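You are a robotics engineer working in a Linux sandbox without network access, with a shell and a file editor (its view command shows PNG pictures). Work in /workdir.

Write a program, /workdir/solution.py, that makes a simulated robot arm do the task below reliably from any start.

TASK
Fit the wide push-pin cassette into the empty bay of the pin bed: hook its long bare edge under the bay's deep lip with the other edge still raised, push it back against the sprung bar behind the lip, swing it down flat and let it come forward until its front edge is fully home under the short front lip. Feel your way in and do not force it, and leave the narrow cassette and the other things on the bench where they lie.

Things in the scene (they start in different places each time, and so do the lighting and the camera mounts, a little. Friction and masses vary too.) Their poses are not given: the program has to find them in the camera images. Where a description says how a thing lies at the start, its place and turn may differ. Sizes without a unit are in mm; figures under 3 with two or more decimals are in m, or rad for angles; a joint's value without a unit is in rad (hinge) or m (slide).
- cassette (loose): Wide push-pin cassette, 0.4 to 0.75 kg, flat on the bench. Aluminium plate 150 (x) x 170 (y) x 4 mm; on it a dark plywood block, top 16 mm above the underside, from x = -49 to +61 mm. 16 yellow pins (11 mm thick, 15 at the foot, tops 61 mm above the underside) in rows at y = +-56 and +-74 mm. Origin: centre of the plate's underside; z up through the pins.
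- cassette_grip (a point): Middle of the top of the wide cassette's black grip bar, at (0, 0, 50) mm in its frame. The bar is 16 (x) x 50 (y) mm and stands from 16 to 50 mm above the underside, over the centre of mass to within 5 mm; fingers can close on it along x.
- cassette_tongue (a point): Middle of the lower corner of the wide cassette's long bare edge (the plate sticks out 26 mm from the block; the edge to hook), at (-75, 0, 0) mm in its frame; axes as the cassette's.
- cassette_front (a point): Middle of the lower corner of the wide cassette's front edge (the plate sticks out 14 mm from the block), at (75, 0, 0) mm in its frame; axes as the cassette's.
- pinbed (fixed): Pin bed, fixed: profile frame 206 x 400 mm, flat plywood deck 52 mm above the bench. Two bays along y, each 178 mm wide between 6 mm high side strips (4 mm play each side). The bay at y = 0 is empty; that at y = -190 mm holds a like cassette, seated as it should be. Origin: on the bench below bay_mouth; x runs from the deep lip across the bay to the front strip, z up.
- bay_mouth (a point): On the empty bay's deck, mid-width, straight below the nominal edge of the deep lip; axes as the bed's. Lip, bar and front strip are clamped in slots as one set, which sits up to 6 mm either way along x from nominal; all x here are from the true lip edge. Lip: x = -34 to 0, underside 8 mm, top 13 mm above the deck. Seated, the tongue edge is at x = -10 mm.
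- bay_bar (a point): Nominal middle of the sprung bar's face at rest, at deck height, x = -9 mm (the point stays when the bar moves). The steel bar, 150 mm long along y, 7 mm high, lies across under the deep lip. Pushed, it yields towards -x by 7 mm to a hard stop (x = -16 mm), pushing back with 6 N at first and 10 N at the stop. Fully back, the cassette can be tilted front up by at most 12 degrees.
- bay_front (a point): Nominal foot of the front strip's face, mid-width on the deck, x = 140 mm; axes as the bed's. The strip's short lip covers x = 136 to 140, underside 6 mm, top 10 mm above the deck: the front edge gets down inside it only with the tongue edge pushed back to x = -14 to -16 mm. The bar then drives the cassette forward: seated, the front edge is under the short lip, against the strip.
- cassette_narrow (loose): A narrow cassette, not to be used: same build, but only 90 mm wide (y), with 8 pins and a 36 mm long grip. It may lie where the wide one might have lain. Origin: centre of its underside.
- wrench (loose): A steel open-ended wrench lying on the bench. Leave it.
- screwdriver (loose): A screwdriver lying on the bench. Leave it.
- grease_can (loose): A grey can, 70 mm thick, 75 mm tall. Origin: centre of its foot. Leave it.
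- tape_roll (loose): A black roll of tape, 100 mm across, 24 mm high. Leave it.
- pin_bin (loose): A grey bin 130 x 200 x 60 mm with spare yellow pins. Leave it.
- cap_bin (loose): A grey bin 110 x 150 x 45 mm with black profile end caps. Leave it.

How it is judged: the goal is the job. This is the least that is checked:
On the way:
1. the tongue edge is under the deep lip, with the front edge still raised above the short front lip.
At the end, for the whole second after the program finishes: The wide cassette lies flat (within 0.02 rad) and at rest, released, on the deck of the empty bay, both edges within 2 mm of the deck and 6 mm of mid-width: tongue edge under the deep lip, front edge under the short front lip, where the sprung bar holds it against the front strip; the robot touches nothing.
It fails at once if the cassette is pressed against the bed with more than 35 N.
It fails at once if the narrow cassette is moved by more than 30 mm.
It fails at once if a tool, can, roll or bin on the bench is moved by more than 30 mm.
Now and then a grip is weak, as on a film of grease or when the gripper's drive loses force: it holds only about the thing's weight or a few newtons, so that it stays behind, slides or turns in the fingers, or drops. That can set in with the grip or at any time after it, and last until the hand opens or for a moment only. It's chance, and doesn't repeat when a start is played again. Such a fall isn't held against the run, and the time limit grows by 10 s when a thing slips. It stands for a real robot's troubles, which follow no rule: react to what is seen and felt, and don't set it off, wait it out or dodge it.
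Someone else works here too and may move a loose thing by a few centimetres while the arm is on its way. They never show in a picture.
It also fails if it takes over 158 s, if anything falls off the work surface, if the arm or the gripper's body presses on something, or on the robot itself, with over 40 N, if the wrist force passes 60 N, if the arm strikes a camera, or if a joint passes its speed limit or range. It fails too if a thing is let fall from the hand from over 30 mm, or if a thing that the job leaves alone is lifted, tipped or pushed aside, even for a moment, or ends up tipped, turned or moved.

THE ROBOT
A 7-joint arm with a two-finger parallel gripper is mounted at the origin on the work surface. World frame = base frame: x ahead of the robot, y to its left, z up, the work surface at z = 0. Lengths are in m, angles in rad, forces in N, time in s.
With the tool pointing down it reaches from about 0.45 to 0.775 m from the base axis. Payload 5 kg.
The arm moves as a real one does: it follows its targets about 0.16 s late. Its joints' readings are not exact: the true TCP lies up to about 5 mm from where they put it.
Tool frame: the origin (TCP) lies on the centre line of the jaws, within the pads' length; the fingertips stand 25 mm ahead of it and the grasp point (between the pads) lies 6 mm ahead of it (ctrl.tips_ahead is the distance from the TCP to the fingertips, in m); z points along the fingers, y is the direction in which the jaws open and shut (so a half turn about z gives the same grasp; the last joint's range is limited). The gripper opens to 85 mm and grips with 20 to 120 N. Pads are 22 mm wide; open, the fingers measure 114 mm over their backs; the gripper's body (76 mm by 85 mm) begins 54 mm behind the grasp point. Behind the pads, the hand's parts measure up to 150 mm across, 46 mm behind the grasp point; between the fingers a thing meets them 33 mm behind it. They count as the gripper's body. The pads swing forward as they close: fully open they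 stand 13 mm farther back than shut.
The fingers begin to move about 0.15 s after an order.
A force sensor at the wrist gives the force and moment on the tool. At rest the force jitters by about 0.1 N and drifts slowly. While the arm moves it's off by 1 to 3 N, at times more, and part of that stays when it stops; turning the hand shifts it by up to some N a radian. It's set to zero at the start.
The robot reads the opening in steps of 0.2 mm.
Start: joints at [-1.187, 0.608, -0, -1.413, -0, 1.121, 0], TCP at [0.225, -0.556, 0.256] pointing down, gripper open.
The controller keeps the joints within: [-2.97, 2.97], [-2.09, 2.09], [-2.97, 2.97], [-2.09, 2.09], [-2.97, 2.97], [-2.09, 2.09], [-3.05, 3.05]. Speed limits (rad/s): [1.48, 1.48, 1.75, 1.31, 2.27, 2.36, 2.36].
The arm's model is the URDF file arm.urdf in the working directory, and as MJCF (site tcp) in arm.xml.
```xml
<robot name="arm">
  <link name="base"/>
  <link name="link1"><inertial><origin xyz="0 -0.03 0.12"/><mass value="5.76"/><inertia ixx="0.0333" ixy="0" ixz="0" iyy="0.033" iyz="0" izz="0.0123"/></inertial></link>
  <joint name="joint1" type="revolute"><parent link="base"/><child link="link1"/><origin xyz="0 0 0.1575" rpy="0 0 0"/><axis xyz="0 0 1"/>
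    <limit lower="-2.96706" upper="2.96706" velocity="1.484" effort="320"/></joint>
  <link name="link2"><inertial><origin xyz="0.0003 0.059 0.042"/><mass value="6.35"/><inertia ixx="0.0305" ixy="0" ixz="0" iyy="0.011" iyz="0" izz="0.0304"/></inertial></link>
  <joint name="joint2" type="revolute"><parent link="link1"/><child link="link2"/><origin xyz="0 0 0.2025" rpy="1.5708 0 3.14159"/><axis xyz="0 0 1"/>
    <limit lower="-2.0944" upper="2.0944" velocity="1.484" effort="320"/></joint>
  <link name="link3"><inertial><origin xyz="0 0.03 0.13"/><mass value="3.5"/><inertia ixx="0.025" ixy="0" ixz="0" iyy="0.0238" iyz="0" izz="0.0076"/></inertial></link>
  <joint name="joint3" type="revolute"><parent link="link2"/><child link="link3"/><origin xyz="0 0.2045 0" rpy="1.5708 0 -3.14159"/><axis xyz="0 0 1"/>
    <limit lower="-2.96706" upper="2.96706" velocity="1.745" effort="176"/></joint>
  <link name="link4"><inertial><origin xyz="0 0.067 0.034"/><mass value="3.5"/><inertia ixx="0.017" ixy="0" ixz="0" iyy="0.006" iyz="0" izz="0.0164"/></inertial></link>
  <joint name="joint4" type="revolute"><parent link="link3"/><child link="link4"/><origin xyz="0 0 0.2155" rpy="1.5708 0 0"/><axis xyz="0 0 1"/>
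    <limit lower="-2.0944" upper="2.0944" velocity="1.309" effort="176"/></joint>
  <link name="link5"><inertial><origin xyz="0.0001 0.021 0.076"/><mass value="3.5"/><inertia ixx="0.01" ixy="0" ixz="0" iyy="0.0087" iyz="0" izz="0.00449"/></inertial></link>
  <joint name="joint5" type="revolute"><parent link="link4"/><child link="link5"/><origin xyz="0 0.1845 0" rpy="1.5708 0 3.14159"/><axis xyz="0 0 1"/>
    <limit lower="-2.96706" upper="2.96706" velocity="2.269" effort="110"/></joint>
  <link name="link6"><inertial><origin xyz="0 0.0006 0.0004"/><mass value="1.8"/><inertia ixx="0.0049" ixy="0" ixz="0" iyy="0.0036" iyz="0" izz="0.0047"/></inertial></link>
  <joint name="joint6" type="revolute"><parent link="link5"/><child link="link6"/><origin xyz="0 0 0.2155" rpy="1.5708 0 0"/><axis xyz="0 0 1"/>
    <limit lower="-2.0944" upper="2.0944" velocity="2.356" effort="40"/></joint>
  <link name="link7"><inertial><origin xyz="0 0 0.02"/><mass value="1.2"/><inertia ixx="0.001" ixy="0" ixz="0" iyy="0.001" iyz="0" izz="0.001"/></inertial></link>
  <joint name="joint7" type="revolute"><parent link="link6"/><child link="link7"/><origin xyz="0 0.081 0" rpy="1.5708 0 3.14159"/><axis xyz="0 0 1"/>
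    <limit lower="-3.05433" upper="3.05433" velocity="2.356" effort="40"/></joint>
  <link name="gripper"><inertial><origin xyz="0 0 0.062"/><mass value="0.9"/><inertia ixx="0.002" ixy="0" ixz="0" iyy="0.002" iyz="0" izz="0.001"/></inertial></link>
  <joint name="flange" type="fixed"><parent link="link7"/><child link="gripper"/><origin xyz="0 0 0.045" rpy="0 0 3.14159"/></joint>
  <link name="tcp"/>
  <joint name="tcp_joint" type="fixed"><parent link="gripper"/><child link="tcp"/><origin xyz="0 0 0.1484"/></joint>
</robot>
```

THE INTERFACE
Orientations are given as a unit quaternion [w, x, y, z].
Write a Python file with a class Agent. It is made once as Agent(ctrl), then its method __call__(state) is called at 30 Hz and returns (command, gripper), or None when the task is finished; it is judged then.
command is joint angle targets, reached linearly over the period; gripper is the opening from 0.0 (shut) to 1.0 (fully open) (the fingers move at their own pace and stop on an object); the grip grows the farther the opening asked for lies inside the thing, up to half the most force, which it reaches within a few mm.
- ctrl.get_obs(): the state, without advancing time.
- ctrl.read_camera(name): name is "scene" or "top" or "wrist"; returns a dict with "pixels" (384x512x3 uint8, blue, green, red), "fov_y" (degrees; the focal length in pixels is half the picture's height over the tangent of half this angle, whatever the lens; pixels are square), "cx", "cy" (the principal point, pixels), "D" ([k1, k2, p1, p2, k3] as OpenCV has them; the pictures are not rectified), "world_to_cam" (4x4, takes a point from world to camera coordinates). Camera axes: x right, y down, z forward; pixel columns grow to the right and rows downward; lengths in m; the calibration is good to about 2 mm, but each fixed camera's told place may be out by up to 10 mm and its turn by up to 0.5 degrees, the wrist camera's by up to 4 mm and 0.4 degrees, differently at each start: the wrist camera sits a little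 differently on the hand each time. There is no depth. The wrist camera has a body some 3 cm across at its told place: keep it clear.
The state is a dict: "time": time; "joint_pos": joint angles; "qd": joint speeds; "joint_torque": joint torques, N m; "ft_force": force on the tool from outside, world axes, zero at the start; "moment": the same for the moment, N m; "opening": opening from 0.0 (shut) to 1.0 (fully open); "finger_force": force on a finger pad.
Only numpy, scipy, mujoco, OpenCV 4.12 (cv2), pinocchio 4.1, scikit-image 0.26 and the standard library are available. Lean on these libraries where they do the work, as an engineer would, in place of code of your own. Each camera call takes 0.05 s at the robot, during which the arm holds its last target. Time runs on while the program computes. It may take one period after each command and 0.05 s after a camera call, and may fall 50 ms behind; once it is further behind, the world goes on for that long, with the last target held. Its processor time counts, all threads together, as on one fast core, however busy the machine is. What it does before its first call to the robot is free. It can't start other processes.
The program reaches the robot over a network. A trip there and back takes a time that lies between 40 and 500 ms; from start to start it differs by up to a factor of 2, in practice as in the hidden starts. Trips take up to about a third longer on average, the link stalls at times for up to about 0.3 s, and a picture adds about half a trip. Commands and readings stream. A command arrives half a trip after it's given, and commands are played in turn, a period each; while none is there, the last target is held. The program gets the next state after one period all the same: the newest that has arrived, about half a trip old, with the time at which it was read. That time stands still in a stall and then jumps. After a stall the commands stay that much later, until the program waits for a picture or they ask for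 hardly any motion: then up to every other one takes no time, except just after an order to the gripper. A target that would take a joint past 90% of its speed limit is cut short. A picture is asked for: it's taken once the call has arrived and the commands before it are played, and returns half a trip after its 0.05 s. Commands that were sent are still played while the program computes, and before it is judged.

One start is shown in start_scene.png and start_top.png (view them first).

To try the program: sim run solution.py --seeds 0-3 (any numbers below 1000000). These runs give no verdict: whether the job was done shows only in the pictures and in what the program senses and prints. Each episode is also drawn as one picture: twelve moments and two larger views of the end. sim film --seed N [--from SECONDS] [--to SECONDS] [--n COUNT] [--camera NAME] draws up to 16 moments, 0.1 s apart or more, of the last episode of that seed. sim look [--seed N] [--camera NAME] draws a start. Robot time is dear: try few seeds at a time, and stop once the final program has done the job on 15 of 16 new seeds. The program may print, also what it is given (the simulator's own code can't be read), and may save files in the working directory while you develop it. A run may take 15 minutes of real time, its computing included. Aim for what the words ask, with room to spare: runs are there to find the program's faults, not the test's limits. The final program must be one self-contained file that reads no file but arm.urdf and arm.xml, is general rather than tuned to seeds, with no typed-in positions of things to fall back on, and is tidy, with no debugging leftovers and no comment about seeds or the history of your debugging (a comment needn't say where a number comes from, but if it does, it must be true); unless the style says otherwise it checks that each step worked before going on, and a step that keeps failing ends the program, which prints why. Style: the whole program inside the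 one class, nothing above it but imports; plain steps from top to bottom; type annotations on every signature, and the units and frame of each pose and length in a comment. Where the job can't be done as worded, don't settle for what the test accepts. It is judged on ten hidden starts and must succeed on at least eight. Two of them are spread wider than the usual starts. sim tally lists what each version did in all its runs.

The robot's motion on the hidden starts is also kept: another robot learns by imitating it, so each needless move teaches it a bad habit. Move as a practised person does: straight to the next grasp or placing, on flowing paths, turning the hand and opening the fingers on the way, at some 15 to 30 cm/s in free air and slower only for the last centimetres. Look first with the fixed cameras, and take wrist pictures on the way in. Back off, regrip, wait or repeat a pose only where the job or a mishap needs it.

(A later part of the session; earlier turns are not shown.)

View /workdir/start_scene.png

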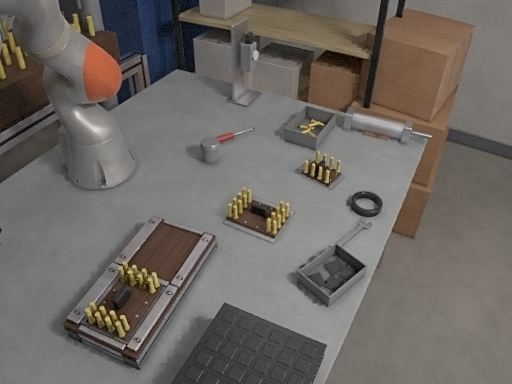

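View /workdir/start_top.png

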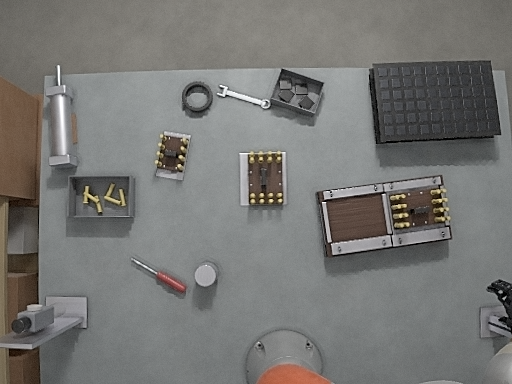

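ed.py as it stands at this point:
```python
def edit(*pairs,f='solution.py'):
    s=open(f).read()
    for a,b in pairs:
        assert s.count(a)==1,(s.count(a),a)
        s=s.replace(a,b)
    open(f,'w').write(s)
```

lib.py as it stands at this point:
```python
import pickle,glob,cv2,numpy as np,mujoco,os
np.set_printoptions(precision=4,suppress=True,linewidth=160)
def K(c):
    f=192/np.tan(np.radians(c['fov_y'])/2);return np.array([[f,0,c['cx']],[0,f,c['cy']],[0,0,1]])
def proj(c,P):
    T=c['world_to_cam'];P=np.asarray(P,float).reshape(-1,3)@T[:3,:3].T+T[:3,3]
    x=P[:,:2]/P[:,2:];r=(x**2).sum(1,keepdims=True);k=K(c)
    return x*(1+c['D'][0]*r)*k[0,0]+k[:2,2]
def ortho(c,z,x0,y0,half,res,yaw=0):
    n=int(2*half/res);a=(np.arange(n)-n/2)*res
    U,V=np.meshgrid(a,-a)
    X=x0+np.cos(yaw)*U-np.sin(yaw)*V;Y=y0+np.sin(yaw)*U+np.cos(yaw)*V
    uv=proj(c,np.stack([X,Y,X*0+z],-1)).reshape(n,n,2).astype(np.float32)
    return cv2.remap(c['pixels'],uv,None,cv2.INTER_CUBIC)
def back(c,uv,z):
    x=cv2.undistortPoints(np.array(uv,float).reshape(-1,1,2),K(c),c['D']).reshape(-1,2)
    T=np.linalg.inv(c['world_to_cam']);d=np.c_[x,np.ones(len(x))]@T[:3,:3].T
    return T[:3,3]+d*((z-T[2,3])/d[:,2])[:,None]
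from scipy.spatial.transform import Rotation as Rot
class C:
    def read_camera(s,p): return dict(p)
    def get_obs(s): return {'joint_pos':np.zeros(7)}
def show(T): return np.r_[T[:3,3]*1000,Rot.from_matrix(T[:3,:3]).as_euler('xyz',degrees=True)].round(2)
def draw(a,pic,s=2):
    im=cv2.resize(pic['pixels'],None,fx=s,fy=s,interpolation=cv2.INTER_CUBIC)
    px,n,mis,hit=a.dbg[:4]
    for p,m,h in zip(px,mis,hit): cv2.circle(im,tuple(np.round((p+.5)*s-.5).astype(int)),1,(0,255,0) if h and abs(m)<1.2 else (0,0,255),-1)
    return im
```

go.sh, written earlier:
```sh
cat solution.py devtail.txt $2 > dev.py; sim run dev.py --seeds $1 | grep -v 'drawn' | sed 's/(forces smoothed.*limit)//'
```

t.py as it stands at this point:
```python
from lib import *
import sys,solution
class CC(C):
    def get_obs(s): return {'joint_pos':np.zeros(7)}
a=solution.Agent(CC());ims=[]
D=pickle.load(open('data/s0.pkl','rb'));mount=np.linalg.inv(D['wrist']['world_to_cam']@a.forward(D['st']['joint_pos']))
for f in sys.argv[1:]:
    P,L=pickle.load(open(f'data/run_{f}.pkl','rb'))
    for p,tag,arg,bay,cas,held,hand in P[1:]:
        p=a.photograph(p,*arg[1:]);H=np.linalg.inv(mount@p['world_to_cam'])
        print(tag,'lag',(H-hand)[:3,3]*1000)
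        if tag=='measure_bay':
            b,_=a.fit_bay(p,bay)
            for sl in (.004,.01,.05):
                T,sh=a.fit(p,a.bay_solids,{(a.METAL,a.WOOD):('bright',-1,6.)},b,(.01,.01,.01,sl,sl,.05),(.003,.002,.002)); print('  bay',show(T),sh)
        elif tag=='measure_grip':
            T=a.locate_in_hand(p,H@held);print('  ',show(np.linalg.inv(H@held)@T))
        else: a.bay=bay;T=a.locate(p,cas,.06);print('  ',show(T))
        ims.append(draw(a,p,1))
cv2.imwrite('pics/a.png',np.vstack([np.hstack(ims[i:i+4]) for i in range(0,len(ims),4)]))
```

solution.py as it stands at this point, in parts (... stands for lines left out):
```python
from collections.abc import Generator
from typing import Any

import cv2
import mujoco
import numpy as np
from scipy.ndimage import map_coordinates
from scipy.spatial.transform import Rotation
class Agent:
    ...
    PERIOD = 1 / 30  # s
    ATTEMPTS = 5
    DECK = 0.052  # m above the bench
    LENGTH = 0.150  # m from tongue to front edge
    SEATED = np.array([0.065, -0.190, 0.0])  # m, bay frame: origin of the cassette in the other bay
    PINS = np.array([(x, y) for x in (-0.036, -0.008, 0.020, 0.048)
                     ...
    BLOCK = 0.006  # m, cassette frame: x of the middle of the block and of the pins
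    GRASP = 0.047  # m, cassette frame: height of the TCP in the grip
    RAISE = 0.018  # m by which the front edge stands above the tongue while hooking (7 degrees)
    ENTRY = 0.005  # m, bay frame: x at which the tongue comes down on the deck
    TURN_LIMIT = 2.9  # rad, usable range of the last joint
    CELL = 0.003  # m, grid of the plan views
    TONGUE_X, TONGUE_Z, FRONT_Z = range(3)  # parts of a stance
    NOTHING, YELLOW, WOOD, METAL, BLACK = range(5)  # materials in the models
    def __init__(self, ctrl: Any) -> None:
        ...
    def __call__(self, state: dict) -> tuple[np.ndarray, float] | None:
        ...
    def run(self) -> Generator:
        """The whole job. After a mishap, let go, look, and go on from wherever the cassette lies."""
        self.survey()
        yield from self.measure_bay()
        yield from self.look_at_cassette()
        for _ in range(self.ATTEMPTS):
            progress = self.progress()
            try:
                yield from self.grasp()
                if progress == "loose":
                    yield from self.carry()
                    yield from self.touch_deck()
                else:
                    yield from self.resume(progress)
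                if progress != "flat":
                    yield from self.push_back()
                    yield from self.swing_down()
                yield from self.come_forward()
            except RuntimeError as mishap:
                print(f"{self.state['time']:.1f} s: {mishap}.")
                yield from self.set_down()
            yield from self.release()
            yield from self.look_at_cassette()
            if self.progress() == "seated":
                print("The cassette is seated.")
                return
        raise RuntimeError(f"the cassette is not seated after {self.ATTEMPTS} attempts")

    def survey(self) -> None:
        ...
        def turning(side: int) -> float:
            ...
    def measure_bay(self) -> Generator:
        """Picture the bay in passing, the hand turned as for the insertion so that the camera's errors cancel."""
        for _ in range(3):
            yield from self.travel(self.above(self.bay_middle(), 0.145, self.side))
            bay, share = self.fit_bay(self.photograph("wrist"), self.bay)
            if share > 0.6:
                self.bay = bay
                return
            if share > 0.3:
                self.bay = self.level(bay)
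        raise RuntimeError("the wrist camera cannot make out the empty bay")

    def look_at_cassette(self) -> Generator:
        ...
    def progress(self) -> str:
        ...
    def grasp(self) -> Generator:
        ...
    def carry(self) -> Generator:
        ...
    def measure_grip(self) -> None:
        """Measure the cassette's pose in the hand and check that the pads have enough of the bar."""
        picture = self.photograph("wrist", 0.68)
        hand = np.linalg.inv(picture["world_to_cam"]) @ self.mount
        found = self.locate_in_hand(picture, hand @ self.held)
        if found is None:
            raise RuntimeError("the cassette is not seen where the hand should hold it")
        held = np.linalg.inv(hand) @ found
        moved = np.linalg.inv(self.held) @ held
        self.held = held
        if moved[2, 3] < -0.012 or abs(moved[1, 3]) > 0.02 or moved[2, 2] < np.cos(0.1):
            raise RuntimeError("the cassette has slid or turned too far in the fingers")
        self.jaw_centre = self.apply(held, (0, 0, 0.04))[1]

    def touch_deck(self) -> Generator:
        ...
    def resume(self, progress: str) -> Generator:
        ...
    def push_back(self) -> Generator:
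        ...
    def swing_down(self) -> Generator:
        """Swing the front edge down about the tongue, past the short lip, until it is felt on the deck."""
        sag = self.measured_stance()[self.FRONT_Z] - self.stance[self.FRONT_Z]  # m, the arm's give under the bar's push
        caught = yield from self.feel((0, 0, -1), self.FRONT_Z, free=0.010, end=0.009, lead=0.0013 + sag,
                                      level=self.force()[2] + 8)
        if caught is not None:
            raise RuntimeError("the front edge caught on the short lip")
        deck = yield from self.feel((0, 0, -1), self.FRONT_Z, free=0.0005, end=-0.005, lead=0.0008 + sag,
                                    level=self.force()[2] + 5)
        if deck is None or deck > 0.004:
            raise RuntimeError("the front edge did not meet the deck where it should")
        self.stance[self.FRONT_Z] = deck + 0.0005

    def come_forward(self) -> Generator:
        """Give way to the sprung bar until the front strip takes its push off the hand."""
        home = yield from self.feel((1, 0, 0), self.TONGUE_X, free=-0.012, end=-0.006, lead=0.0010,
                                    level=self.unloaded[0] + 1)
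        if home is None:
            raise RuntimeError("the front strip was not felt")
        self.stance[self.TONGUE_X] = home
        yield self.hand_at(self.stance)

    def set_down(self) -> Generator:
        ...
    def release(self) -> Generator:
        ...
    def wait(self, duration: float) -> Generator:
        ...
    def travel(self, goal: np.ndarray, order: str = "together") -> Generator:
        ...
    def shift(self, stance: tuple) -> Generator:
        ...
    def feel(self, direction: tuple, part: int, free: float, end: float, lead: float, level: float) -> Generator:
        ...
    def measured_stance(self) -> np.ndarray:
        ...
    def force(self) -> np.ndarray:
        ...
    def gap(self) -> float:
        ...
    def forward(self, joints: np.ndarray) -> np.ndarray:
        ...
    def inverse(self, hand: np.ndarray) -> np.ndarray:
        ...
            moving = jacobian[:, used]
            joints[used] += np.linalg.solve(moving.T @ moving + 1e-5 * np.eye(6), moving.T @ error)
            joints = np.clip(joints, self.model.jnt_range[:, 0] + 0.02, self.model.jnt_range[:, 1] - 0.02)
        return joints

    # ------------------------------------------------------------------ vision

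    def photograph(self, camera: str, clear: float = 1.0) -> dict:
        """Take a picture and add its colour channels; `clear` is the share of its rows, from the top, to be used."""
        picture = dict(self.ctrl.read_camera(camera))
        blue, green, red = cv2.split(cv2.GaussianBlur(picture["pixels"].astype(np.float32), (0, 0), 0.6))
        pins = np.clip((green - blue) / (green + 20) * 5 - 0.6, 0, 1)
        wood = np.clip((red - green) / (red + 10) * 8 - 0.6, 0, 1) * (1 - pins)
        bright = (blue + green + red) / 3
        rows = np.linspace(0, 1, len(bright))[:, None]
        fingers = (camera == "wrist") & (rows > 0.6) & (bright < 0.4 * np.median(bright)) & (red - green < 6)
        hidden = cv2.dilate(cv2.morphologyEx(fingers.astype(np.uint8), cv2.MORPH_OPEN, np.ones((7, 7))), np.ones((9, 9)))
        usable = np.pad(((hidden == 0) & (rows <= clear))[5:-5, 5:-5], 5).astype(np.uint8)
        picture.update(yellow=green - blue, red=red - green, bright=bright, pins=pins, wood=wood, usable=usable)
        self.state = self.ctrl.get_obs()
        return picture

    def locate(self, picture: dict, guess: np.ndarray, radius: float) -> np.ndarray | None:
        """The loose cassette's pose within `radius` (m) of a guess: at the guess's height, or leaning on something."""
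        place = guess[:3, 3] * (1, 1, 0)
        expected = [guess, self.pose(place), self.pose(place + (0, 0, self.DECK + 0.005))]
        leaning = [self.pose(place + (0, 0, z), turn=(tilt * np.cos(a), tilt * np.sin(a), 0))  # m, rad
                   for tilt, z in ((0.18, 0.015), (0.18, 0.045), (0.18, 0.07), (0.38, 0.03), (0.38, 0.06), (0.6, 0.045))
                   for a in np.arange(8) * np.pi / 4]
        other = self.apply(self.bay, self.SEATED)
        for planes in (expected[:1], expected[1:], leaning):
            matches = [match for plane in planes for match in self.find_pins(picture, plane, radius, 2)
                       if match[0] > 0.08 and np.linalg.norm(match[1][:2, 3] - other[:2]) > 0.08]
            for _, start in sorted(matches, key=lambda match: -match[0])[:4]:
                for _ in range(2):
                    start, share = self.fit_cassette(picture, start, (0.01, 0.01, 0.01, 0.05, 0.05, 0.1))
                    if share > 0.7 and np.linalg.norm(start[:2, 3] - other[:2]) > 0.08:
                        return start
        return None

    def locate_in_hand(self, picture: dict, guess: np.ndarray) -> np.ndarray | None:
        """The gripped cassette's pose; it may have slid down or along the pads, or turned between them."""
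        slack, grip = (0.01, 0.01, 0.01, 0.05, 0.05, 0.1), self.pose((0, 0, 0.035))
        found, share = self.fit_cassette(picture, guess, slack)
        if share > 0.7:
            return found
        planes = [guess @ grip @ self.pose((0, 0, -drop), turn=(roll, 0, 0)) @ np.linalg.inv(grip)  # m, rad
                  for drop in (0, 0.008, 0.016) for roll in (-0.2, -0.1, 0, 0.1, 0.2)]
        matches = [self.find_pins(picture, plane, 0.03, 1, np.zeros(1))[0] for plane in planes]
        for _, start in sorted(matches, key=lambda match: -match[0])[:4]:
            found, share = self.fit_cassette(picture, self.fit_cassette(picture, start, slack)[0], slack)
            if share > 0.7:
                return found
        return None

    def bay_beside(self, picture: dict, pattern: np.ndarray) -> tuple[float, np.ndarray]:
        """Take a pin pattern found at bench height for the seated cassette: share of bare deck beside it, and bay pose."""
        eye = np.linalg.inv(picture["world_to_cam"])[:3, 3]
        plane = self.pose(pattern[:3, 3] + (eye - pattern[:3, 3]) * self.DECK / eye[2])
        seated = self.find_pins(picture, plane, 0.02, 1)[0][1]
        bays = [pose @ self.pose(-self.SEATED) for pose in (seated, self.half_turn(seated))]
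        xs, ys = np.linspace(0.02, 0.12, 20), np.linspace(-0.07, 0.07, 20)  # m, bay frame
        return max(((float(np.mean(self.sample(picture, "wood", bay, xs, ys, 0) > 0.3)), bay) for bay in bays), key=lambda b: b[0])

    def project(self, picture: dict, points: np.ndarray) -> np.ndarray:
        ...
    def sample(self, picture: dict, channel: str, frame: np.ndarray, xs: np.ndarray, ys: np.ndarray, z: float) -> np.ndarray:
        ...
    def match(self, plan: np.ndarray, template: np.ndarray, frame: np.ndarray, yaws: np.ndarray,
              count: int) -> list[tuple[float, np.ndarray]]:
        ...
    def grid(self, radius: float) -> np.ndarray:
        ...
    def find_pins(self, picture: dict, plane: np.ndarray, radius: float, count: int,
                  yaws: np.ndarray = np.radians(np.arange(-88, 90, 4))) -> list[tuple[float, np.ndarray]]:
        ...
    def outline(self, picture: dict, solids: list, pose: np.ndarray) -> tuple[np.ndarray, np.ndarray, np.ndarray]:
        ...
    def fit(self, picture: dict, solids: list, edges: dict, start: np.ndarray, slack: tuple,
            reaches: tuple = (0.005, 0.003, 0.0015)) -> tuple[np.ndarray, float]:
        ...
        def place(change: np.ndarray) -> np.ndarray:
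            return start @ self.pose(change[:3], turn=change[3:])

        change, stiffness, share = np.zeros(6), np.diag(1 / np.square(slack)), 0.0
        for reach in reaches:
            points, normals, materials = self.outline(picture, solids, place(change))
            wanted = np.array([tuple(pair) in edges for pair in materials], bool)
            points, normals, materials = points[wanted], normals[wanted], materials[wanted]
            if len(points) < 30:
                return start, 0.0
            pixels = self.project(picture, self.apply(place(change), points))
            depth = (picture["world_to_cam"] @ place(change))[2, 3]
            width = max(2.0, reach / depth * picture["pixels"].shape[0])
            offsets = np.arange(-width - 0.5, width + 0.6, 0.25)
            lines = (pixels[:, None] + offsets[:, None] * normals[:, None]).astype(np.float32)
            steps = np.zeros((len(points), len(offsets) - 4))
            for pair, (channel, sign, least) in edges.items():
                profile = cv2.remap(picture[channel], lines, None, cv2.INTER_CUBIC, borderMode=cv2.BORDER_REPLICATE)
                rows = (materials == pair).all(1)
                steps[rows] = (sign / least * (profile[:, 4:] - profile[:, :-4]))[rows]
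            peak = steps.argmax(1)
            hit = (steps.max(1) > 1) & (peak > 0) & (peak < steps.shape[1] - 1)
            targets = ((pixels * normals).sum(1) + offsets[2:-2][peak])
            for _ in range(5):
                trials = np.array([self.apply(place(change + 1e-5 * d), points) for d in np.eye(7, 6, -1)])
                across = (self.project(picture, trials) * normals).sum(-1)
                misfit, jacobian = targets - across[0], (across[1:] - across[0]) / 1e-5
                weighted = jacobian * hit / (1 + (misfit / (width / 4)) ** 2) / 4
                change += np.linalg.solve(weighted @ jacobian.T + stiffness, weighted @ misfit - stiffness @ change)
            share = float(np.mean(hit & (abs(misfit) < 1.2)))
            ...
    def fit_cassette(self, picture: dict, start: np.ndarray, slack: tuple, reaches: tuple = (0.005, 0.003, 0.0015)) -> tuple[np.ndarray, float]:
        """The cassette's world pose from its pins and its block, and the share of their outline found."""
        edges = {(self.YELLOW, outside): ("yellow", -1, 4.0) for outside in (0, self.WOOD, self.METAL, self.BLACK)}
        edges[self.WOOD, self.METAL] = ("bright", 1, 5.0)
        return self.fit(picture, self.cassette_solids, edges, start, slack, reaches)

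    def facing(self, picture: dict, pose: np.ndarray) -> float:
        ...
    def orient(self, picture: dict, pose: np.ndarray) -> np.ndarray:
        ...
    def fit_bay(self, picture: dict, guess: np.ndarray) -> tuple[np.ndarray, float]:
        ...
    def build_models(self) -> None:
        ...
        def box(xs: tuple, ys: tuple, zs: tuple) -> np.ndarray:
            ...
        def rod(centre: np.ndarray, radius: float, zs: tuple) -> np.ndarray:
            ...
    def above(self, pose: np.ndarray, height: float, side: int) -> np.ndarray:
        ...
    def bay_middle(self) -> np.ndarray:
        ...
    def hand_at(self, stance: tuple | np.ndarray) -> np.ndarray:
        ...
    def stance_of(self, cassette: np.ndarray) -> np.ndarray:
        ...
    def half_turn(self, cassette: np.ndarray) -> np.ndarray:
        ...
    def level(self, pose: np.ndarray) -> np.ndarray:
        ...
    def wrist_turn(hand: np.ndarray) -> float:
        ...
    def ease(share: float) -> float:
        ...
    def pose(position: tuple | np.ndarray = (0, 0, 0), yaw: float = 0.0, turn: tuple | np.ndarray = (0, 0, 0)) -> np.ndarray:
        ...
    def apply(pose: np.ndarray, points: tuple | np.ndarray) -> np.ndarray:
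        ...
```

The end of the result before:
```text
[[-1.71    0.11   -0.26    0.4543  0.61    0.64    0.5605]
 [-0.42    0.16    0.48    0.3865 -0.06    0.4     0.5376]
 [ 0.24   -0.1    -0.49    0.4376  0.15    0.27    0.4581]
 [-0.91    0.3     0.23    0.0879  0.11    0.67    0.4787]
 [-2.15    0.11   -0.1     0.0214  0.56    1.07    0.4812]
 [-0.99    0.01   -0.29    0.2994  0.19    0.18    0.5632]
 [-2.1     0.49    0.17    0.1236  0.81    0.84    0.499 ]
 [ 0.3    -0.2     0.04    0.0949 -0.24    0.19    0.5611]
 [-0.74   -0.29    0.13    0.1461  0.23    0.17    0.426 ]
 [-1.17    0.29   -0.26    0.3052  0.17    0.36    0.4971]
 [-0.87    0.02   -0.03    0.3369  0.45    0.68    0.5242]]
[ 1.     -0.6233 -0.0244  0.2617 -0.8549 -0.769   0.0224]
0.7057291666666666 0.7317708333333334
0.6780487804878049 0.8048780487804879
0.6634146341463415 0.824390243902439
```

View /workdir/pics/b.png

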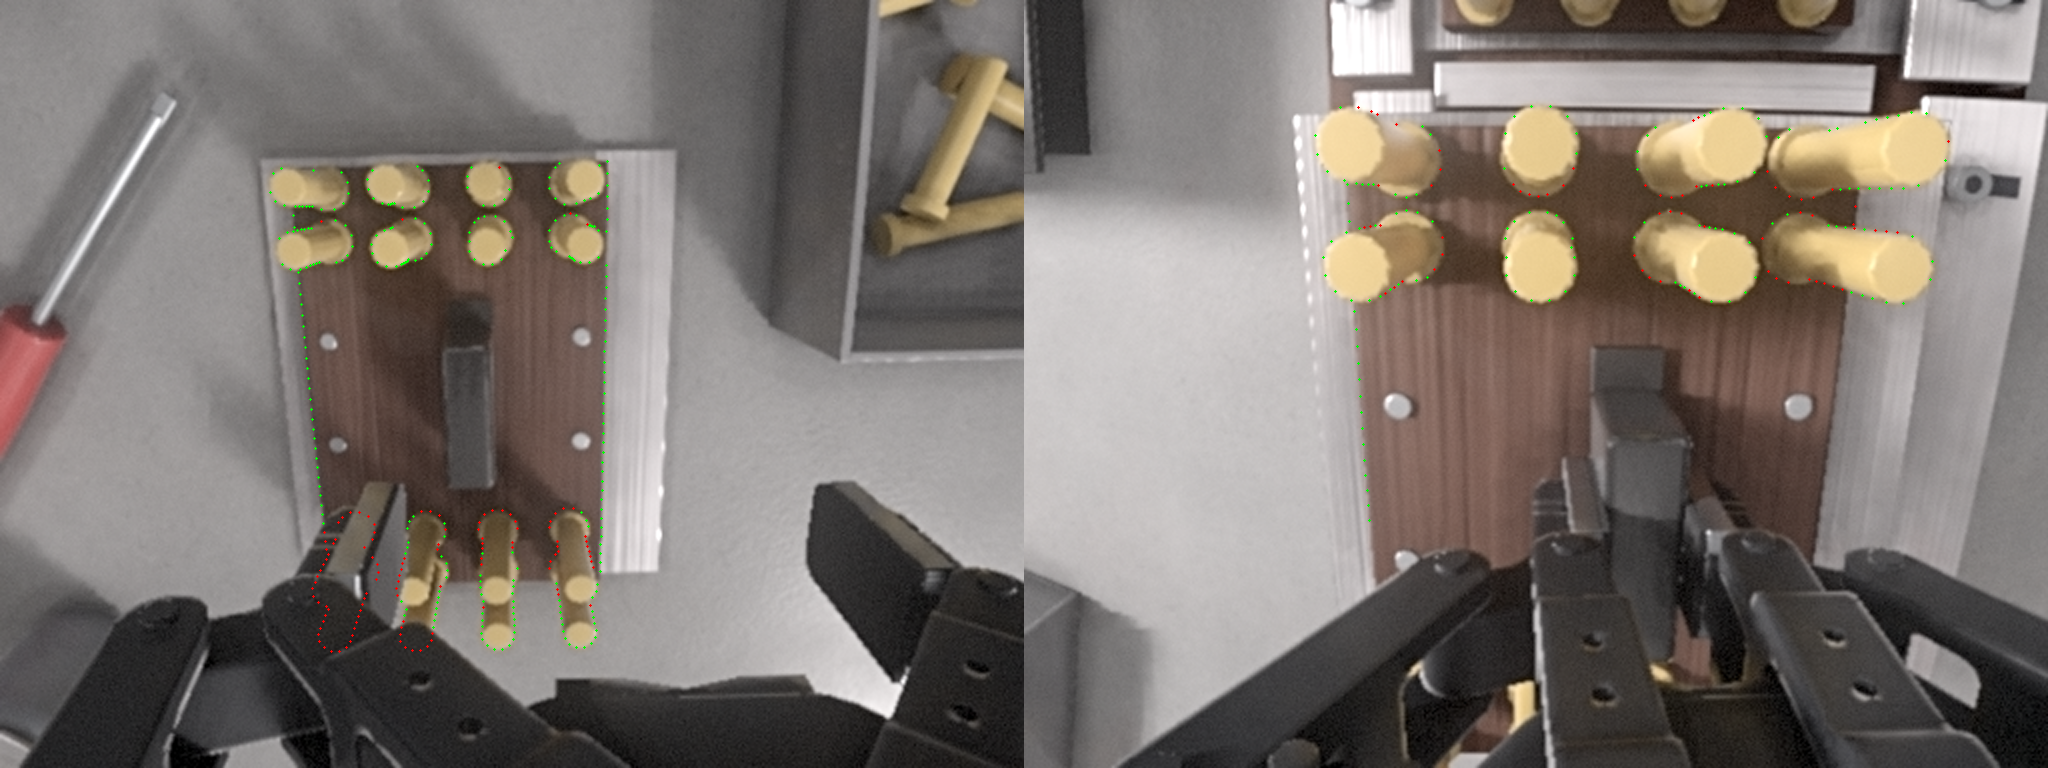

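```bash
cd /workdir; python - <<'E'
from ed import edit
s=open('solution.py').read()
old=s[s.index('        bright = (blue + green + red) / 3\n'):s.index('        self.state = self.ctrl.get_obs()\n        return picture')]
edit((old,'''        usable = np.pad(np.ones_like(blue)[5:-5, 5:-5], 5)
        if camera == "wrist":
            across, down = np.meshgrid(*(np.linspace(0, 1, n) for n in blue.shape[::-1]))  # shares of width and height
            between_fingers = (self.gripper > 0.5) & (abs(across - 0.6) < 0.17) & (down < 0.87)
            usable *= (down < 0.64) | between_fingers
        picture.update(yellow=green - blue, red=red - green, bright=(blue + green + red) / 3, pins=pins, wood=wood, usable=usable)
'''),
('camera: str, clear: float = 1.0','camera: str'),
('''add its colour channels; `clear` is the share of its rows, from the top, to be used."""''','''add its colour channels and a mask that leaves out the border and the fingers."""'''),
('"wrist", 0.68','"wrist"'),
('("yellow", -1, 4.0)','("yellow", -1, 2.5)'),
('(abs(misfit) < 1.2)','(abs(misfit) < max(1.2, 0.4 * width))'),
('''        held = np.linalg.inv(hand) @ found
        moved = np.linalg.inv(self.held) @ held
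        self.held = held
        if moved[2, 3] < -0.012 or abs(moved[1, 3]) > 0.02 or moved[2, 2] < np.cos(0.1):
            raise RuntimeError("the cassette has slid or turned too far in the fingers")
        self.jaw_centre = self.apply(held, (0, 0, 0.04))[1]
''','''        seen = np.linalg.inv(hand) @ found
        self.jaw_centre = self.apply(seen, (0, 0, self.GRASP))[1]
        # The flat pads fix the pitch; what is seen of it is the camera's own tilt, and is taken out about the tongue.
        tongue = self.pose((-self.LENGTH / 2, 0, 0))
        self.held = seen @ tongue @ self.pose(turn=(0, -np.arctan(seen[1, 2] / seen[1, 0]) * -1, 0)) @ np.linalg.inv(tongue)

    def check_grip(self) -> None:
        """Make sure that the pads still have enough of the bar, as last measured, to push with."""
        hand = np.linalg.inv(self.held)  # cassette frame
        if hand[2, 3] > self.GRASP + 0.012 or abs(hand[1, 3]) > 0.02 or -hand[2, 2] < np.cos(0.12):
            raise RuntimeError("the cassette has slid or turned too far in the fingers")
'''.replace('-np.arctan(seen[1, 2] / seen[1, 0]) * -1','-np.arctan(seen[1, 2] / seen[1, 0])')),
('''        """Measure the cassette's pose in the hand and check that the pads have enough of the bar."""''','''        """Measure the cassette's pose in the hand."""'''),
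('''                    yield from self.resume(progress)
''','''                    yield from self.resume(progress)
                self.check_grip()
'''),
('free=0.0005, end=-0.005, lead=0.0008 + sag,\n                                    level=self.force()[2] + 5','free=0.0005, end=-0.005, lead=0.0006 + sag,\n                                    level=self.force()[2] + 4.5'),
('''        home = yield from self.feel((1, 0, 0), self.TONGUE_X, free=-0.012, end=-0.006, lead=0.0010,
                                    level=self.unloaded[0] + 1)
        if home is None:
            raise RuntimeError("the front strip was not felt")
''','''        early = yield from self.feel((1, 0, 0), self.TONGUE_X, free=-0.0125, end=-0.0135, lead=0.0010,
                                     level=self.unloaded[0] - 12)
        home = yield from self.feel((1, 0, 0), self.TONGUE_X, free=-0.0115, end=-0.006, lead=0.0010,
                                    level=self.unloaded[0] + 1)
        if early is not None or home is None:
            raise RuntimeError("the front strip was not felt where it should be")
'''),
('for roll in (-0.2, -0.1, 0, 0.1, 0.2)','for roll in np.linspace(-0.3, 0.3, 7)'),
)
edit(("if len(a)>1 else","if s.holding else"),f='devtail.txt')
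E
cat > t4.py <<'E'
from lib import *
import solution
a=solution.Agent(C());rng=np.random.default_rng(0)
D=pickle.load(open('data/s0.pkl','rb'));mount=np.linalg.inv(D['wrist']['world_to_cam']@a.forward(D['st']['joint_pos']))
class C2(C):
    def read_camera(s,n): return s.p
a.ctrl=C2();a.mount=mount
sl=(.01,.01,.01,.05,.05,.1)
for f in sorted(glob.glob('data/run_*')):
    P,L=pickle.load(open(f,'rb'));out=[]
    for i in (2,3,-1):
        p,tag,arg,bay,cas,held,hand=P[i];a.ctrl.p=p;a.gripper=float(i!=3);p=a.photograph('wrist');H=np.linalg.inv(mount@p['world_to_cam']);a.bay=bay
        T=a.locate_in_hand(p,H@held) if i==3 else a.locate(p,cas,.06)
        if i==3: a.held=held;a.measure_grip();out.append(round(float(a.held[1,2]),4))
        T,sh=a.fit_cassette(p,T,sl);bad=[0]
        for d in [(.028,0,0),(0,.018,0),(0,-.018,0),(0,0,.02),(0,0,-.02),(.01,.01,0)]:
            U,s2=a.fit_cassette(p,T@a.pose(d),sl)
            if np.linalg.norm((U-T)[:3,3])>.002: bad.append(s2)
        out.append((round(sh,2),round(max(bad),2)))
    print(f,out)
E
python t4.py
```

```text
Traceback (most recent call last):
  File "/workdir/t4.py", line 14, in <module>
    if i==3: a.held=held;a.measure_grip();out.append(round(float(a.held[1,2]),4))
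                         ~~~~~~~~~~~~~~^^
  File "/workdir/solution.py", line 198, in measure_grip
    raise RuntimeError("the cassette is not seen where the hand should hold it")
RuntimeError: the cassette is not seen where the hand should hold it
```

```bash
cd /workdir; sed -i 's/share > 0.7/share > self.GOOD_FIT/' solution.py; sed -i 's/^    CELL = 0.003 .*/&\n    GOOD_FIT = 0.6  # least share of a model'"'"'s outline that must lie on edges in the picture/; s/share > 0.6:/share > self.GOOD_FIT:/' solution.py; grep -n "GOOD_FIT" solution.py; sed -i 's/^    P,L=pickle.load(open(f,.rb.));out=\[\]/&\n    if len(P)<5: continue/' t4.py; python t4.py
```

```text
34:    GOOD_FIT = 0.6  # least share of a model's outline that must lie on edges in the picture
134:            if share > self.GOOD_FIT:
406:                    if share > self.GOOD_FIT and np.linalg.norm(start[:2, 3] - other[:2]) > 0.08:
414:        if share > self.GOOD_FIT:
421:            if share > self.GOOD_FIT:
Traceback (most recent call last):
  File "/workdir/t4.py", line 15, in <module>
    if i==3: a.held=held;a.measure_grip();out.append(round(float(a.held[1,2]),4))
                         ~~~~~~~~~~~~~~^^
  File "/workdir/solution.py", line 199, in measure_grip
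    raise RuntimeError("the cassette is not seen where the hand should hold it")
RuntimeError: the cassette is not seen where the hand should hold it
```

```bash
cd /workdir; sed -i 's/a.mount=mount/a.mount=np.linalg.inv(mount)/' t4.py; python t4.py
```

```text
data/run_236b494e.pkl [(0.96, 0.57), 0.0, (0.9, 0.68), (0.83, 0.6)]
data/run_32f4e3bf.pkl [(0.92, 0.6), -0.0, (0.9, 0.53), (0.88, 0.59)]
data/run_62f97142.pkl [(0.91, 0.55), -0.0, (0.85, 0.52), (0.88, 0.62)]
data/run_7be55a39.pkl [(0.89, 0.64), 0.0, (0.92, 0.58), (0.91, 0.62)]
data/run_89c0618d.pkl [(0.93, 0.63), 0.0, (0.91, 0.57), (0.94, 0.63)]
data/run_9f7e723d.pkl [(0.92, 0.59), -0.0, (0.86, 0.6), (0.84, 0.7)]
data/run_b1571c4b.pkl [(0.92, 0.7), 0.0, (0.88, 0.59), (0.89, 0.66)]
data/run_b5c206e6.pkl [(0.95, 0.64), 0.0, (0.9, 0.55), (0.92, 0.63)]
data/run_b82cc596.pkl [(0.92, 0.73), -0.0, (0.87, 0.55), (0.91, 0.61)]
data/run_c1bceb2f.pkl [(0.97, 0.65), 0.0, (0.85, 0.59), (0.89, 0.62)]
data/run_e87163e9.pkl [(0.94, 0.63), -0.0, (0.92, 0.58), (0.88, 0.57)]
data/run_ef25604c.pkl [(0.94, 0.63), -0.0, (0.9, 0.68), (0.9, 0.57)]
```

```bash
cd /workdir; python - <<'E'
from ed import edit
s=open('solution.py').read()
old=s[s.index('    def locate(self'):s.index('    def bay_beside')]
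new='''    def locate(self, picture: dict, guess: np.ndarray, radius: float) -> np.ndarray | None:
        """The loose cassette's pose within `radius` (m) of a guess: lying as guessed, flat on bench or bed, or leaning."""
        place, other = guess[:3, 3] * (1, 1, 0), self.apply(self.bay, self.SEATED)
        flat = [self.pose(place + (0, 0, z)) for z in (0, self.DECK + 0.005)]
        leaning = [self.pose(place + (0, 0, z), turn=(tilt * np.cos(a), tilt * np.sin(a), 0))  # m, rad
                   for tilt, z in ((0.18, 0.015), (0.18, 0.045), (0.18, 0.07), (0.38, 0.03), (0.38, 0.06), (0.6, 0.045))
                   for a in np.arange(8) * np.pi / 4]
        return self.best_fit(picture, (
            [match for plane in planes for match in self.find_pins(picture, plane, radius, 2)
             if np.linalg.norm(match[1][:2, 3] - other[:2]) > 0.08] for planes in ([guess], flat, leaning)))

    def locate_in_hand(self, picture: dict, guess: np.ndarray) -> np.ndarray | None:
        """The gripped cassette's pose; it may have slid down or along the pads, or turned between them."""
        grip = self.pose((0, 0, 0.035))
        slipped = [guess @ grip @ self.pose((0, 0, -drop), turn=(roll, 0, 0)) @ np.linalg.inv(grip)  # m, rad
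                   for drop in (0, 0.008, 0.016, 0.024) for roll in np.linspace(-0.3, 0.3, 7)]
        return self.best_fit(picture, ([self.find_pins(picture, plane, radius, 1, np.zeros(1))[0] for plane in planes]
                                       for planes, radius in (([guess], 0.006), (slipped, 0.03))))

    def best_fit(self, picture: dict, batches: Iterable[list]) -> np.ndarray | None:
        """Fit the cassette to the best matches of one batch after another, until a fit is beyond doubt."""
        best, best_share = None, 0.68
        for matches in batches:
            for _, pose in sorted((match for match in matches if match[0] > 0.05), key=lambda match: -match[0])[:4]:
                for _ in range(2):
                    pose, share = self.fit_cassette(picture, pose, (0.01, 0.01, 0.01, 0.05, 0.05, 0.1))
                    if share > 0.8:
                        return pose
                if share > best_share:
                    best, best_share = pose, share
        return best

'''
edit((old,new),("import Generator","import Generator, Iterable"),("    GOOD_FIT = 0.6  # least share of a model's outline that must lie on edges in the picture\n",""),("share > self.GOOD_FIT:","share > 0.7:"))
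E
python t4.py | head -4; sh go.sh 12-23 | grep -v ' bay \[\|^    The cassette is'
```

```text
data/run_236b494e.pkl [(0.96, 0.57), 0.0, (0.9, 0.68), (0.83, 0.6)]
data/run_32f4e3bf.pkl [(0.92, 0.6), 0.0, (0.91, 0.55), (0.88, 0.59)]
data/run_62f97142.pkl [(0.91, 0.55), -0.0, (0.84, 0.54), (0.88, 0.62)]
data/run_7be55a39.pkl [(0.89, 0.64), 0.0, (0.92, 0.58), (0.91, 0.62)]
seed 12: ran (28.07 s, 0.39 s of it while the program computed)
  peaks : {'wrist_N': 17.58, 'joint_speed': 0.75}
  printed:
    7.7 cas [575.14, 4.09, 1.53, 0.59, -0.49, 160.17] moved [ -2.4 -10.4   1.8] loose [185.2 -52.5 -51.2] 289.6 [ 1.7 -0.9]
    13.2 held change [-0.08, -0.6, 0.2, -0.21, 0.0, 0.01]
    15.8 touch_deck felt 0.14 [ 0.2 -0.   4.1]
    19.3 push_back felt -16.49 [13.3  1.3  2.1]
    22.3 swing_down felt 0.08 [7.9 0.1 7.8]
    24.3 come_forward felt -10.31 [ 0.9 -0.3  5. ]
    26.4 cas [489.85, -276.67, 54.37, 0.1, 0.35, -7.85] moved [ 0.  -0.   0.1] seated [-10.3   1.1   0.2] -0.0 [ 0.8 -1.8]
    data/run_9a5b4f3a.pkl shares [0.94, 0.93, 0.89, 0.92, 0.9] {'touch_deck': 3.7, 'push_back': 12.7, 'swing_down': 18.0, 'come_forward': 14.1}
seed 13: ran (28.02 s, 0.41 s of it while the program computed)
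  peaks : {'wrist_N': 20.03, 'joint_speed': 0.41}; upsets: ['cassette was moved 32 mm at 6.2 s']
  printed:
    7.6 cas [446.34, 29.51, 1.52, 0.15, 0.36, 74.81] moved [-29.3 -38.3   1.6] loose [-57.3 -50.9 -51.9] 322.4 [ 0.9 -2. ]
    12.6 held change [-2.16, -0.09, -0.79, -0.31, -0.0, -0.1]
    15.2 touch_deck felt -0.02 [0.5 1.7 4.2]
    18.3 push_back felt -15.71 [13.2  0.4  1.6]
    21.5 swing_down felt 0.01 [9.2 1.2 8.8]
    24.2 come_forward felt -9.52 [0.9 0.3 6.3]
    26.4 cas [521.93, -302.92, 53.72, 0.08, 0.62, -6.1] moved [-0.8 -0.2 -0.1] seated [-10.3   1.3  -0.3] -0.3 [ 0.4 -2. ]
    data/run_abb8dd12.pkl shares [0.95, 0.98, 0.94, 0.9, 0.91] {'touch_deck': 4.2, 'push_back': 13.1, 'swing_down': 19.8, 'come_forward': 13.0}
seed 14: ran (27.2 s, 0.39 s of it while the program computed)
  peaks : {'wrist_N': 19.4, 'joint_speed': 0.37}
  printed:
    7.9 cas [485.45, 328.44, 0.26, 0.18, -0.1, 149.66] moved [  5.6 -15.2   0.3] loose [113.9 -51.8 -51.5] 558.4 [ 1.3 -1.3]
    13.8 held change [-1.1, -0.02, -0.21, 0.09, 0.0, -0.02]
    16.3 touch_deck felt -0.40 [0.3 0.2 4.8]
    19.2 push_back felt -16.12 [13.5  0.8  1.6]
    22.0 swing_down felt -0.03 [8.1 0.8 7.7]
    23.8 come_forward felt -10.10 [1.  0.7 6.2]
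    25.7 cas [570.34, -223.71, 52.43, 0.03, 0.18, 7.65] moved [ 0.1 -0.1 -0.2] seated [-10.1   0.6   0.1] -0.1 [ 0.4 -1.8]
    data/run_1637651b.pkl shares [0.65, 0.95, 0.87, 0.86, 0.86] {'touch_deck': 4.0, 'push_back': 13.0, 'swing_down': 19.5, 'come_forward': 13.4}
seed 15: ran (25.92 s, 0.38 s of it while the program computed)
  peaks : {'wrist_N': 16.61, 'joint_speed': 0.74}
  printed:
    6.6 cas [608.47, 49.37, 2.08, 0.65, -0.3, 136.21] moved [-3.9 -6.7  2.1] loose [145.2 -52.1 -51.3] 346.6 [ 1.4 -1.2]
    11.7 held change [3.39, 0.27, -0.19, 0.02, 0.0, -0.09]
    13.7 touch_deck felt 0.67 [ 0.7 -1.   4.2]
    17.1 push_back felt -16.70 [13.3  0.9  1.6]
    20.5 swing_down felt -0.68 [ 7.4 -0.4  4.7]
    22.3 come_forward felt -10.50 [ 0.9 -0.4  1.6]
    24.3 cas [525.55, -287.26, 55.6, -0.08, 0.48, -11.04] moved [0.2 0.3 0.7] seated [-10.3   1.6   0.3] 0.3 [ 0.6 -2.4]
    data/run_811dc7fb.pkl shares [0.91, 0.95, 0.87, 0.87, 0.9] {'touch_deck': 4.0, 'push_back': 12.6, 'swing_down': 17.2, 'come_forward': 10.5}
seed 16: ran (30.43 s, 0.38 s of it while the program computed)
  peaks : {'wrist_N': 18.56, 'joint_speed': 0.39}; upsets: ['cassette was moved 20 mm at 6.9 s']
  printed:
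    8.3 cas [596.16, 287.13, 2.01, 0.17, 0.12, 77.49] moved [22.6  0.3  2.2] loose [170.9 -51.1 -51.5] 632.8 [ 1.4 -1.8]
    15.4 held change [0.45, -0.14, -0.12, 0.02, 0.0, -0.05]
    17.7 touch_deck felt 0.41 [ 0.7 -0.4  4.4]
    20.5 push_back felt -15.67 [13.3  2.3  2.5]
    24.2 swing_down felt -0.32 [8.3 1.5 7.8]
    26.7 come_forward felt -9.59 [0.7 0.5 5.5]
    28.8 cas [434.46, -335.56, 53.96, 0.05, 0.36, -4.15] moved [-0.3  0.2 -0.4] seated [-9.9  0.5 -0.4] 0.2 [ 0.5 -2.3]
    data/run_35fc4dbc.pkl shares [0.97, 0.98, 0.92, 0.86, 0.86] {'touch_deck': 3.8, 'push_back': 13.3, 'swing_down': 19.2, 'come_forward': 14.2}
seed 17: ran (28.78 s, 0.33 s of it while the program computed)
  peaks : {'wrist_N': 18.67, 'joint_speed': 0.4}
  printed:
    8.1 cas [474.64, 229.02, 2.56, -0.19, 0.33, -14.07] moved [ 10.1 -16.5   2.7] loose [-93.8 -50.3 -51.1] 393.3 [ 1.6 -1.5]
    13.3 held change [0.71, 0.51, -0.49, 0.21, 0.0, -0.11]
    15.1 touch_deck felt 1.04 [ 0.4 -0.1  4.1]
    18.4 push_back felt -16.04 [13.2  1.3  1.9]
    22.8 swing_down felt -1.27 [7.7 0.6 7.7]
    25.1 come_forward felt -9.75 [0.4 0.5 3.4]
    27.2 cas [532.48, -169.17, 53.99, -0.01, 0.67, -3.82] moved [-0.8 -0.1 -0.6] seated [-10.6   0.2  -1.5] -0.1 [ 0.7 -1.5]
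    data/run_79d3de48.pkl shares [0.94, 0.98, 0.94, 0.87, 0.86] {'touch_deck': 3.9, 'push_back': 12.8, 'swing_down': 18.6, 'come_forward': 16.1}
seed 18: ran (30.11 s, 0.36 s of it while the program computed)
  peaks : {'wrist_N': 19.33, 'joint_speed': 0.41}; upsets: ['cassette was moved 35 mm at 7.0 s']
  printed:
    8.1 cas [595.13, 244.83, 2.58, -0.15, 0.32, 38.52] moved [26.5  8.6  2.8] loose [ 79.7 -50.9 -51.9] 508.0 [ 1.5 -2.6]
    14.5 held change [-0.86, 0.15, -0.76, 0.1, 0.0, -0.1]
    17.0 touch_deck felt 0.18 [0.2 0.6 4.3]
    20.3 push_back felt -16.08 [13.4  1.7  2.7]
    24.0 swing_down felt -0.56 [7.6 1.2 9.2]
    26.3 come_forward felt -9.91 [ 0.8 -0.5  3.4]
    28.5 cas [441.2, -243.87, 54.01, -0.17, 0.68, -10.34] moved [-0.5 -0.2 -0.2] seated [-10.3   1.   -0.8] -0.3 [ 0.7 -2. ]
    data/run_6f3b2c47.pkl shares [0.95, 0.95, 0.94, 0.9, 0.86] {'touch_deck': 4.0, 'push_back': 13.1, 'swing_down': 19.6, 'come_forward': 16.1}
seed 19: ran (36.08 s, 0.55 s of it while the program computed)
  peaks : {'wrist_N': 19.51, 'joint_speed': 0.39}
  printed:
    8.8 cas [480.88, 325.66, -0.24, -0.4, 0.35, 2.54] moved [ -3.8 -11.6  -0.2] loose [-115.1  -50.2  -51.1] 570.2 [ 1.7 -1.6]
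    11.7 s: the grip bar is no longer between the pads.
    14.0 cas [481.95, 326.05, 0.06, -0.34, 0.26, 2.35] moved [  1.1   0.4 -34. ] loose [-114.2  -50.   -50.7] 570.8 [ 1.6 -1.6]
    20.9 held change [1.93, -0.15, -0.66, -0.07, -0.0, -0.15]
    22.4 touch_deck felt 1.38 [0.6 1.6 4.6]
    25.8 push_back felt -16.04 [13.1  1.6  1.7]
    30.1 swing_down felt -1.08 [7.5 2.4 5.9]
    32.3 come_forward felt -10.19 [0.9 0.8 2.1]
    34.4 cas [476.62, -254.69, 52.66, 0.09, 0.45, -10.95] moved [-0.1 -0.2  0.6] seated [-10.3   1.2   0. ] -0.3 [ 0.8 -1.6]
    data/run_47a9ed7d.pkl shares [0.96, 0.94, 0.94, 0.23, 0.29, 0.95, 0.89, 0.91] {'set_down': 1.1, 'touch_deck': 4.0, 'push_back': 12.7, 'swing_down': 19.4, 'come_forward': 12.6}
seed 20: ran (28.51 s, 0.35 s of it while the program computed)
  peaks : {'wrist_N': 19.99, 'joint_speed': 0.44}; upsets: ['cassette was moved 26 mm at 6.6 s']
  printed:
    7.9 cas [429.6, 341.61, 1.42, 0.36, 0.13, 63.22] moved [-17.3  19.7   1.5] loose [ 42.5 -51.2 -51.7] 582.2 [ 1.3 -2.1]
    14.2 held change [-0.81, -0.28, -0.73, -0.17, 0.0, 0.21]
    16.6 touch_deck felt 0.31 [ 0.7 -0.5  4. ]
    19.9 push_back felt -16.91 [13.9  4.3  2.9]
    23.1 swing_down felt -0.13 [9.  2.5 8.8]
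    24.9 come_forward felt -10.93 [0.7 0.3 4.6]
    26.9 cas [417.83, -240.03, 52.89, 0.28, 0.6, 0.02] moved [ 0.2  0.6 -0.4] seated [-10.8   0.9  -0.6] 0.6 [ 0.6 -1.2]
    data/run_869ddc47.pkl shares [0.95, 0.96, 0.94, 0.86, 0.87] {'touch_deck': 3.8, 'push_back': 13.9, 'swing_down': 20.7, 'come_forward': 15.4}
seed 21: ran (24.72 s, 0.33 s of it while the program computed)
  peaks : {'wrist_N': 18.19, 'joint_speed': 0.4}
  printed:
    6.7 cas [471.46, 104.63, 0.67, 0.03, 0.84, 41.84] moved [-10.6 -14.6   0.7] loose [-118.3  -50.2  -52.4] 250.1 [ 1.5 -2.3]
    11.1 held change [-0.07, -0.02, -0.5, -0.13, -0.0, -0.0]
    12.9 touch_deck felt 0.72 [0.7 1.2 4.5]
    15.6 push_back felt -15.74 [13.   0.3  1.2]
    19.4 swing_down felt -1.10 [8.1 1.3 7.1]
    21.3 come_forward felt -9.67 [0.1 0.9 5.9]
    23.2 cas [562.79, -165.48, 53.07, -0.05, 0.66, -9.89] moved [-0.6 -0.1  0. ] seated [-10.3   0.9  -0.7] -0.2 [ 0.8 -1. ]
    data/run_f04036ac.pkl shares [0.95, 0.95, 0.91, 0.91, 0.89] {'touch_deck': 3.6, 'push_back': 12.7, 'swing_down': 18.2, 'come_forward': 14.3}
seed 22: ran (30.03 s, 0.37 s of it while the program computed)
  peaks : {'wrist_N': 20.47, 'joint_speed': 0.75}
  printed:
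    8.4 cas [600.58, 221.95, -1.58, 0.06, -0.41, -61.44] moved [ 1.2 -3.2 -1.5] loose [242.  -51.7 -50.6] 546.1 [ 1.6 -2. ]
    14.9 held change [0.37, 0.06, 0.01, 0.06, -0.0, 0.18]
    17.2 touch_deck felt 0.79 [ 0.3 -0.2  4.3]
    20.3 push_back felt -15.87 [13.   2.4  2.4]
    24.1 swing_down felt -0.25 [8.  1.9 7.2]
    26.2 come_forward felt -10.26 [0.4 0.6 5.3]
    28.4 cas [421.38, -334.45, 50.92, -0.05, 0.47, 3.16] moved [-0.1  0.4  0. ] seated [-10.4   1.1  -0.1] 0.4 [ 0.8 -1.9]
    data/run_7b01d7d1.pkl shares [0.97, 0.94, 0.97, 0.92, 0.89] {'touch_deck': 3.6, 'push_back': 13.8, 'swing_down': 21.5, 'come_forward': 16.2}
seed 23: ran (29.67 s, 0.37 s of it while the program computed)
  peaks : {'wrist_N': 18.35, 'joint_speed': 0.66}; upsets: ['cassette was moved 27 mm at 6.8 s']
  printed:
    8.4 cas [417.11, 433.55, 2.67, -0.41, -0.32, -86.87] moved [-18.6  22.    2.9] loose [-105.1  -51.1  -50.4] 692.7 [ 1.3 -3.2]
    15.8 held change [0.37, 0.6, 0.13, 0.29, 0.0, -0.07]
    17.8 touch_deck felt 0.72 [0.7 1.4 4.7]
    21.2 push_back felt -16.90 [13.1  1.2  2.3]
    24.4 swing_down felt -0.19 [8.5 1.5 8.1]
    26.1 come_forward felt -10.62 [0.6 0.3 4.6]
    28.1 cas [453.53, -275.26, 55.44, -0.19, 0.31, -9.51] moved [ 0.  -0.4  0. ] seated [-10.5   0.9   0.1] -0.4 [ 0.6 -2.4]
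    data/run_aecc4977.pkl shares [0.99, 0.97, 0.96, 0.85, 0.87] {'touch_deck': 4.0, 'push_back': 13.1, 'swing_down': 19.2, 'come_forward': 13.6}
12 run
```

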